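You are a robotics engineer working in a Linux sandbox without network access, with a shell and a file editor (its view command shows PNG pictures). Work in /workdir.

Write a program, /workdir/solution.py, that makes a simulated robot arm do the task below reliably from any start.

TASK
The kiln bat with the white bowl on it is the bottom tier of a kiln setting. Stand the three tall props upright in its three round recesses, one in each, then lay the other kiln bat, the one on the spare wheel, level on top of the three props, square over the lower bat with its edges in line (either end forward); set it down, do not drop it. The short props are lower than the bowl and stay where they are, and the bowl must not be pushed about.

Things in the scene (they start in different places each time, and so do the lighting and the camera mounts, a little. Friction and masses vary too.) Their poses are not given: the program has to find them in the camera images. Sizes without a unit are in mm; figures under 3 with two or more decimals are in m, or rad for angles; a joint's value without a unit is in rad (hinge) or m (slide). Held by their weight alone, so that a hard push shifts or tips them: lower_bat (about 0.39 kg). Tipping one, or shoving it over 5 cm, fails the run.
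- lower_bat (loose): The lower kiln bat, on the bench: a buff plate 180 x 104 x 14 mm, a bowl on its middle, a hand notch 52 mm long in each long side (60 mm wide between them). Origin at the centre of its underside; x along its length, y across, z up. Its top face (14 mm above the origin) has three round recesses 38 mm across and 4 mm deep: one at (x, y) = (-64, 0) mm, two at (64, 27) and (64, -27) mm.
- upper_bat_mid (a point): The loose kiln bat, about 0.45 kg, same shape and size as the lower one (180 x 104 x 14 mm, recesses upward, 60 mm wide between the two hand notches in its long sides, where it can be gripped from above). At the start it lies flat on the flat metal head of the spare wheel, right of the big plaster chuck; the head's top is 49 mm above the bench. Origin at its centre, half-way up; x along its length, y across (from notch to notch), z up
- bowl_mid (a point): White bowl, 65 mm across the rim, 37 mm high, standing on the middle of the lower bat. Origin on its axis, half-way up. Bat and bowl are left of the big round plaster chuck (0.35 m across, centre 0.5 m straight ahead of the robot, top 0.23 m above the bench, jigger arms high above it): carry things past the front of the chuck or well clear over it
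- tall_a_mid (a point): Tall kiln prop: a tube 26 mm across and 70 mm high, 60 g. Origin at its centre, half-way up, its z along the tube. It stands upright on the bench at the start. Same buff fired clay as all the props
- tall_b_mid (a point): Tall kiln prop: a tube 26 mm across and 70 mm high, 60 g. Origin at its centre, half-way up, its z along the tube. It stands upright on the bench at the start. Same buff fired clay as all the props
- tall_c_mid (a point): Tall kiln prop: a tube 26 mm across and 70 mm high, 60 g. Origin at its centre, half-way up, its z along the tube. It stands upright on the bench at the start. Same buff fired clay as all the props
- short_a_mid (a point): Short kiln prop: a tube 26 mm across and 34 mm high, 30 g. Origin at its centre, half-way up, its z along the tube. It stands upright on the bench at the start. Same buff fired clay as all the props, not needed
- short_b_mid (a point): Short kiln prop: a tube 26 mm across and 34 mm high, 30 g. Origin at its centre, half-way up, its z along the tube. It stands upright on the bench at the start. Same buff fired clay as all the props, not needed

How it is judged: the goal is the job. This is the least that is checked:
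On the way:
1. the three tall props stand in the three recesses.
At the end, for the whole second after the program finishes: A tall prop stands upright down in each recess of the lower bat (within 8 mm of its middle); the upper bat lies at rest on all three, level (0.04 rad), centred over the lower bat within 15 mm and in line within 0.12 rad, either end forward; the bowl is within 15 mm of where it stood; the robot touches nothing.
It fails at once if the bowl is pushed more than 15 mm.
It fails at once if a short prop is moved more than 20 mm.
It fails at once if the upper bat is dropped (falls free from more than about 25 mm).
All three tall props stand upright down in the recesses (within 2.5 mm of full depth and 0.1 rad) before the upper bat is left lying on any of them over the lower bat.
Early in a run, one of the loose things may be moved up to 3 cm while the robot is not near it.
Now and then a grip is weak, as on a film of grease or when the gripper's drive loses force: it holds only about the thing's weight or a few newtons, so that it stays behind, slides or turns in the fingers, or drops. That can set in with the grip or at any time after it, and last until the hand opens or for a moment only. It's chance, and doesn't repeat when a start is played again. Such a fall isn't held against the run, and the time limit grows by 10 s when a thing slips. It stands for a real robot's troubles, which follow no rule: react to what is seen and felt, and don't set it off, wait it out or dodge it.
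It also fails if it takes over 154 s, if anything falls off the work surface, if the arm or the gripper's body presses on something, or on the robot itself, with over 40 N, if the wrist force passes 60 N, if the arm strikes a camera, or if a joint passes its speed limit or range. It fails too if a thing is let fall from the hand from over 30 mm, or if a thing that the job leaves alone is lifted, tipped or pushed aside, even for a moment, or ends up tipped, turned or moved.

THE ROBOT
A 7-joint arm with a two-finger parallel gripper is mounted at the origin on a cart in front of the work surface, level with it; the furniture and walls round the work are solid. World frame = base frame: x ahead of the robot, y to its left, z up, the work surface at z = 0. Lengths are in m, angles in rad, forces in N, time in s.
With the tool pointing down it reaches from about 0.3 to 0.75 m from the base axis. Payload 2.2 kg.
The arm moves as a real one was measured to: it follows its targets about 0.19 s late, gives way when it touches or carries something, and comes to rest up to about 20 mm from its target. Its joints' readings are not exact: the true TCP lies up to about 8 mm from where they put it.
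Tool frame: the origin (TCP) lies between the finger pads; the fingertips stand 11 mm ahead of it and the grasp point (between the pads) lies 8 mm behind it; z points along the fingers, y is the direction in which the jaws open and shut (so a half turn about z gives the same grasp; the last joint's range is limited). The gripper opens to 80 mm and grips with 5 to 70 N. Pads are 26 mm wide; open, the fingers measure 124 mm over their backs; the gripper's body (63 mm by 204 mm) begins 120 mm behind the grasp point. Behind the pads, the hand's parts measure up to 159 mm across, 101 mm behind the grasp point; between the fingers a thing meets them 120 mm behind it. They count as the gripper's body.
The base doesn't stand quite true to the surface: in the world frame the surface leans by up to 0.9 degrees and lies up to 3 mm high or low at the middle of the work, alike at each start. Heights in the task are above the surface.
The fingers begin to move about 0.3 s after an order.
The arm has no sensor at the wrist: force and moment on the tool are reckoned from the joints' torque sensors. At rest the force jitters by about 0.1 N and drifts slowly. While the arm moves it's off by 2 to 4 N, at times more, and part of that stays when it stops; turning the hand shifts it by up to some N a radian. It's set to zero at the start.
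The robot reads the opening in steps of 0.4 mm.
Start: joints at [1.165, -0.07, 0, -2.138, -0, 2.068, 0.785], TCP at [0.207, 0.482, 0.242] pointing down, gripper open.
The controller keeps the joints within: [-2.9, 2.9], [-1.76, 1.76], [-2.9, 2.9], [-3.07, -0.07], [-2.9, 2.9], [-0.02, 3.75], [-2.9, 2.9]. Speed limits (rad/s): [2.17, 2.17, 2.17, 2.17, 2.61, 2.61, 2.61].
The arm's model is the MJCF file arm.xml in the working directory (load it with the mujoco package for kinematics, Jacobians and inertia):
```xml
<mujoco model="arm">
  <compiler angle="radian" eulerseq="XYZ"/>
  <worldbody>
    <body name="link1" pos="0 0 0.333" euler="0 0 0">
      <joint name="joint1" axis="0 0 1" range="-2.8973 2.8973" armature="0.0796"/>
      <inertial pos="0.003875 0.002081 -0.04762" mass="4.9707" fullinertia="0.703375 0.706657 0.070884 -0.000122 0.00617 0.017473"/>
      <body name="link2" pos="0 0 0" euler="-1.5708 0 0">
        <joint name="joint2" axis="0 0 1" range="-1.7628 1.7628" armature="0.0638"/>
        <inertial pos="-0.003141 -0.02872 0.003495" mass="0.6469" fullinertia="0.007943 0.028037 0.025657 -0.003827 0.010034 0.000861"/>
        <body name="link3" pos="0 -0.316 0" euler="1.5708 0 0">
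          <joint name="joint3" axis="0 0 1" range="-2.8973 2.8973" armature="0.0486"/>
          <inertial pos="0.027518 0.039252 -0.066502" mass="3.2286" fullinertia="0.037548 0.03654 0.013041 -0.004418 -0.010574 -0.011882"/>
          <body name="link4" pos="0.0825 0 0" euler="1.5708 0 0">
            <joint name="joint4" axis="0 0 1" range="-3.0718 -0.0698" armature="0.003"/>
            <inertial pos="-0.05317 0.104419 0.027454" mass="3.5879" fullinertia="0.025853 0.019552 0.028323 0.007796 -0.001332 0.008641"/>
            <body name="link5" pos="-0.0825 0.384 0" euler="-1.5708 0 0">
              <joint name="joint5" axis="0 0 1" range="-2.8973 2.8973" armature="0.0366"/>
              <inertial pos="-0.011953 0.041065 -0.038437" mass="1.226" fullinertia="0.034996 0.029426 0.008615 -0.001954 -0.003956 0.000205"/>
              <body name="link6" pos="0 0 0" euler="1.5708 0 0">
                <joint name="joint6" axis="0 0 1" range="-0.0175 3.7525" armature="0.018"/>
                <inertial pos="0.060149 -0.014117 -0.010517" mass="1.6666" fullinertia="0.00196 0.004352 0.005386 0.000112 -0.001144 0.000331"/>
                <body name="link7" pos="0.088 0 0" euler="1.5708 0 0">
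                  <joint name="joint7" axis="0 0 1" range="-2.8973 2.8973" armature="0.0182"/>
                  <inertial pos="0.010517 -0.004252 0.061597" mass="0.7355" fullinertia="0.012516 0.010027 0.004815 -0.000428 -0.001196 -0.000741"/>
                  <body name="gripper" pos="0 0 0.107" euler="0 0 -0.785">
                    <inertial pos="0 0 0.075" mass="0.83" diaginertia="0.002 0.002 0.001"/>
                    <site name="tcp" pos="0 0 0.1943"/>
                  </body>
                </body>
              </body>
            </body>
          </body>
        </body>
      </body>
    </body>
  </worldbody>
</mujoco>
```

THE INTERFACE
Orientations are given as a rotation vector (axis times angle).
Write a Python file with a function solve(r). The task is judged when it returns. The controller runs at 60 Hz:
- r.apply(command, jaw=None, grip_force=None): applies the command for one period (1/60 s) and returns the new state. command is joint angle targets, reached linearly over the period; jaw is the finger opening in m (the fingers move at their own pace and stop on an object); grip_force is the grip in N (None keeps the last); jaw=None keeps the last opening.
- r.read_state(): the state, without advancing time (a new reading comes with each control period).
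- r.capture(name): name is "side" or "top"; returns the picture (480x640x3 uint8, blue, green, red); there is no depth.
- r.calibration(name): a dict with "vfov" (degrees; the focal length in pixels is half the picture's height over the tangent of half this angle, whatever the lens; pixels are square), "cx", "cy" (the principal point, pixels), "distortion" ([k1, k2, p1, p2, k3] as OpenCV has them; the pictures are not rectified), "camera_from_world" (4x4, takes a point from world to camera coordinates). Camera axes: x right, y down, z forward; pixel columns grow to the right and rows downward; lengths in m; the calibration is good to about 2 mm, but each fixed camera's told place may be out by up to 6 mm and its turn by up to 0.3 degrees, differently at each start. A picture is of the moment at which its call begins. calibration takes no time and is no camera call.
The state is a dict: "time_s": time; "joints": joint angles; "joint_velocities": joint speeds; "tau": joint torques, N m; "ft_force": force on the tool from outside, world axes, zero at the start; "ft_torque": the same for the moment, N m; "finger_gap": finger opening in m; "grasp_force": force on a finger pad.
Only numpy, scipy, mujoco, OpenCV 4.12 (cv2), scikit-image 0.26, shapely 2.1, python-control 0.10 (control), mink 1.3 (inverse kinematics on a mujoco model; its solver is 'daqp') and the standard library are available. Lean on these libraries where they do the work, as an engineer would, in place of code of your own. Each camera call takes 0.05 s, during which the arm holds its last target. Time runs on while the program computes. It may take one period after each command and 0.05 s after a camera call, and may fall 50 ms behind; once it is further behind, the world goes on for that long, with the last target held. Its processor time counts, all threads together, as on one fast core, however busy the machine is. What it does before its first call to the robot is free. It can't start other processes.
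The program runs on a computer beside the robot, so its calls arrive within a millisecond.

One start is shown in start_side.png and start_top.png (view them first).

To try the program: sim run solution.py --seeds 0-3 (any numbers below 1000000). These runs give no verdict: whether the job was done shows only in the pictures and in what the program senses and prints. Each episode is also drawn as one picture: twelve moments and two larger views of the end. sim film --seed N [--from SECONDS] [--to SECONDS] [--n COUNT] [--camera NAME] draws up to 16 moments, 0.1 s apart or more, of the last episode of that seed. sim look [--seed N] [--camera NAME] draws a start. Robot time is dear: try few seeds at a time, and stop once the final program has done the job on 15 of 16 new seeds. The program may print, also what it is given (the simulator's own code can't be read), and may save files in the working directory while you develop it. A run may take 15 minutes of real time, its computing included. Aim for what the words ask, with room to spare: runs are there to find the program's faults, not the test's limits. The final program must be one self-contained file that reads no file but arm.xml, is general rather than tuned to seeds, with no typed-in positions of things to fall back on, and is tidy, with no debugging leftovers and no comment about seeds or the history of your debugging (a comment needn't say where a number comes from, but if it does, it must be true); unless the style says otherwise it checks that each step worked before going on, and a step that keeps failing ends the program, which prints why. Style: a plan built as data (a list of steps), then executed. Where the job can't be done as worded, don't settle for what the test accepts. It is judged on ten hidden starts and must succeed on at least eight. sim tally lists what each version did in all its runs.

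View /workdir/start_side.png

View /workdir/start_top.png

```bash
cd /workdir; ls -la; sim --help; sim run --help; sim look --help; sim film --help; nproc; python --version
```

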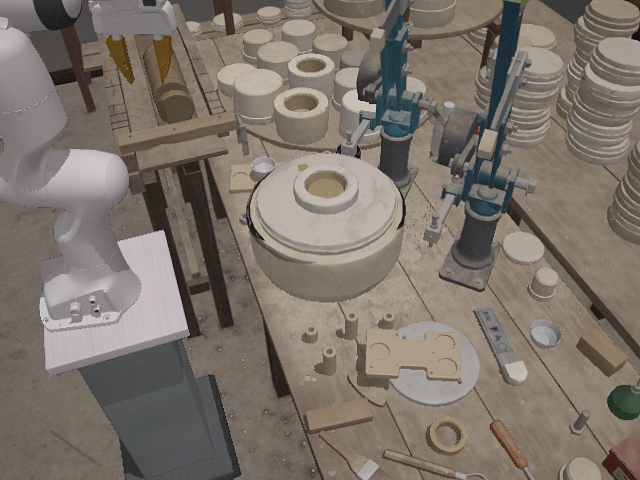

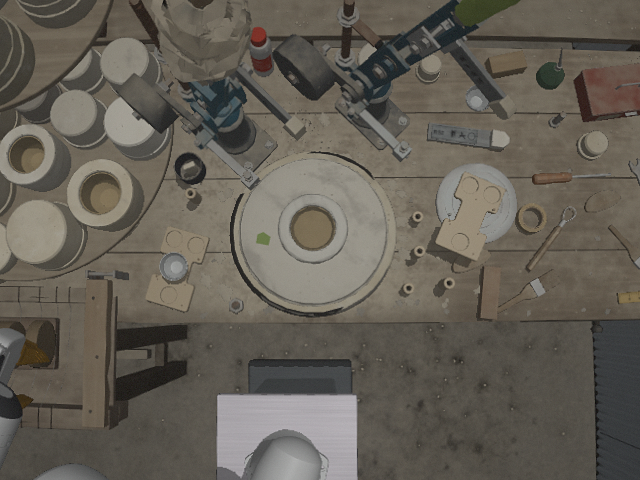

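```text
total 1000
drwxr-xr-x  3 agent agent   4096 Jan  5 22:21 .
drwxr-xr-x 23 root  root    4096 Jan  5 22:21 ..
-rw-r--r--  1 agent agent   2540 Jan  1  1970 arm.xml
drwxr-xr-x  2 agent agent   4096 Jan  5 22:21 pics
-rw-r--r--  1 agent agent 521450 Jan  1  1970 start_side.png
-rw-r--r--  1 agent agent 481919 Jan  1  1970 start_top.png
usage: sim [-h] {run,look,film,tally} ...

positional arguments:
  {run,look,film,tally}

options:
  -h, --help            show this help message and exit
usage: sim run [-h] [--seeds SEEDS] [--film] program

positional arguments:
  program

options:
  -h, --help     show this help message and exit
  --seeds SEEDS
  --film
usage: sim look [-h] [--seed SEED] [--camera CAMERA]

options:
  -h, --help       show this help message and exit
  --seed SEED
  --camera CAMERA
usage: sim film [-h] [--seed SEED] [--from START] [--to STOP] [--n N]
                [--camera CAMERA]

options:
  -h, --help       show this help message and exit
  --seed SEED
  --from START
  --to STOP
  --n N
  --camera CAMERA
4
Python 3.13.15
```

```bash
cd /workdir; mkdir -p data; cat > grab.py <<'E'
import numpy as np, cv2, pickle, os, time
def solve(r):
    d={}
    for n in ("top","side"):
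        d[n]=[r.capture(n) for _ in range(3)]; d[n+"_cal"]=r.calibration(n)
    d["state"]=r.read_state()
    k=str(time.time_ns())
    pickle.dump(d,open(f"data/s_{k}.pkl","wb"))
    print(k,d["top_cal"],d["side_cal"],d["state"])
E
sim run grab.py --seeds 0-1; ls data pics; sim look --seed 2; sim look --seed 2 --camera foo
```

```text
seed 0: ran (1.6 s)
  peaks (forces smoothed over 0.04 s; joint_speed as a share of its limit): {'wrist_N': 0.04, 'joint_speed': 0.0}
  printed:
    1799187734578459174 {'vfov': 43.729719051552316, 'cx': 315.25240998337176, 'cy': 233.37084321924573, 'distortion': array([-0.11786175,  0.        ,  0.        ,  0.        ,  0.        ]), 'camera_from_world': array([[ 0.00267276, -0.99996316, -0.00815665, -0.05581829],
           [-0.99145954, -0.00158633, -0.130405  ,  0.51187156],
           [ 0.13038725,  0.00843553, -0.99142726,  1.31038332],
           [ 0.        ,  0.        ,  0.        ,  1.        ]])} {'vfov': 44.47338053383723, 'cx': 327.53855422792486, 'cy': 239.07153558044786, 'distortion': array([-0.07648033,  0.        ,  0.        ,  0.        ,  0.        ]), 'camera_from_world': array([[ 0.92896358, -0.36988936, -0.01444024, -0.48325478],
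           [-0.2708413 , -0.65258142, -0.70765986,  0.12276147],
           [ 0.25233242,  0.66130125, -0.70640569,  1.28286939],
           [ 0.        ,  0.        ,  0.        ,  1.        ]])} {'time_s': 0.3, 'joints': array([ 1.16503538e+00, -6.48857991e-02,  2.29027791e-05, -2.13779878e+00,
           -2.43169071e-05,  2.06799072e+00,  7.84989660e-01]), 'joint_velocities': array([-0.00053019, -0.00028849, -0.00062612,  0.00042574, -0.00032191,
            0.00018193,  0.0015543 ]), 'tau': array([  0.10744066, -29.08881871,   0.05083642,  23.09101647,
             0.57737015,   2.54392461,   0.03448271]), 'ft_force': array([-0.07186751, -0.1817424 , -0.06027458]), 'ft_torque': array([-0.03193614,  0.00488449,  0.01761955]), 'grasp_force': 0.0, 'finger_gap': 0.080464}
seed 1: ran (1.6 s)
  peaks (forces smoothed over 0.04 s; joint_speed as a share of its limit): {'wrist_N': 0.04, 'joint_speed': 0.0}
  printed:
    1799187734574834992 {'vfov': 43.729719051552316, 'cx': 315.25240998337176, 'cy': 233.37084321924573, 'distortion': array([-0.11786175,  0.        ,  0.        ,  0.        ,  0.        ]), 'camera_from_world': array([[-0.01922601, -0.99979982, -0.00553904, -0.06267807],
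           [-0.99418635,  0.01970452, -0.10585477,  0.48020928],
           [ 0.10594273,  0.00347167, -0.99436617,  1.31779092],
           [ 0.        ,  0.        ,  0.        ,  1.        ]])} {'vfov': 44.47338053383723, 'cx': 327.53855422792486, 'cy': 239.07153558044786, 'distortion': array([-0.07648033,  0.        ,  0.        ,  0.        ,  0.        ]), 'camera_from_world': array([[ 0.93640179, -0.35090573, -0.00410595, -0.49118239],
           [-0.25819571, -0.68098414, -0.68527044,  0.09553865],
           [ 0.23766924,  0.6427486 , -0.72827712,  1.29902639],
           [ 0.        ,  0.        ,  0.        ,  1.        ]])} {'time_s': 0.3, 'joints': array([ 1.16499203e+00, -6.48729572e-02,  2.74337433e-05, -2.13781997e+00,
           -1.89631869e-05,  2.06802721e+00,  7.85001214e-01]), 'joint_velocities': array([0.00166019, 0.00024305, 0.0005697 , 0.00034283, 0.00062982,
           0.00083128, 0.00047432]), 'tau': array([ 3.27338629e-02, -2.90806137e+01, -1.55945864e-02,  2.29988822e+01,
            5.59373434e-01,  2.48628914e+00,  4.14668903e-02]), 'ft_force': array([-0.11461481,  0.01899293, -0.03281424]), 'ft_torque': array([-0.00291791, -0.005501  ,  0.00243162]), 'grasp_force': 0.0, 'finger_gap': 0.080464}
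2 run
data:
s_1799187734574834992.pkl
s_1799187734578459174.pkl

pics:
picture: /workdir/pics/look_1.png
refused: cameras: side, top
```

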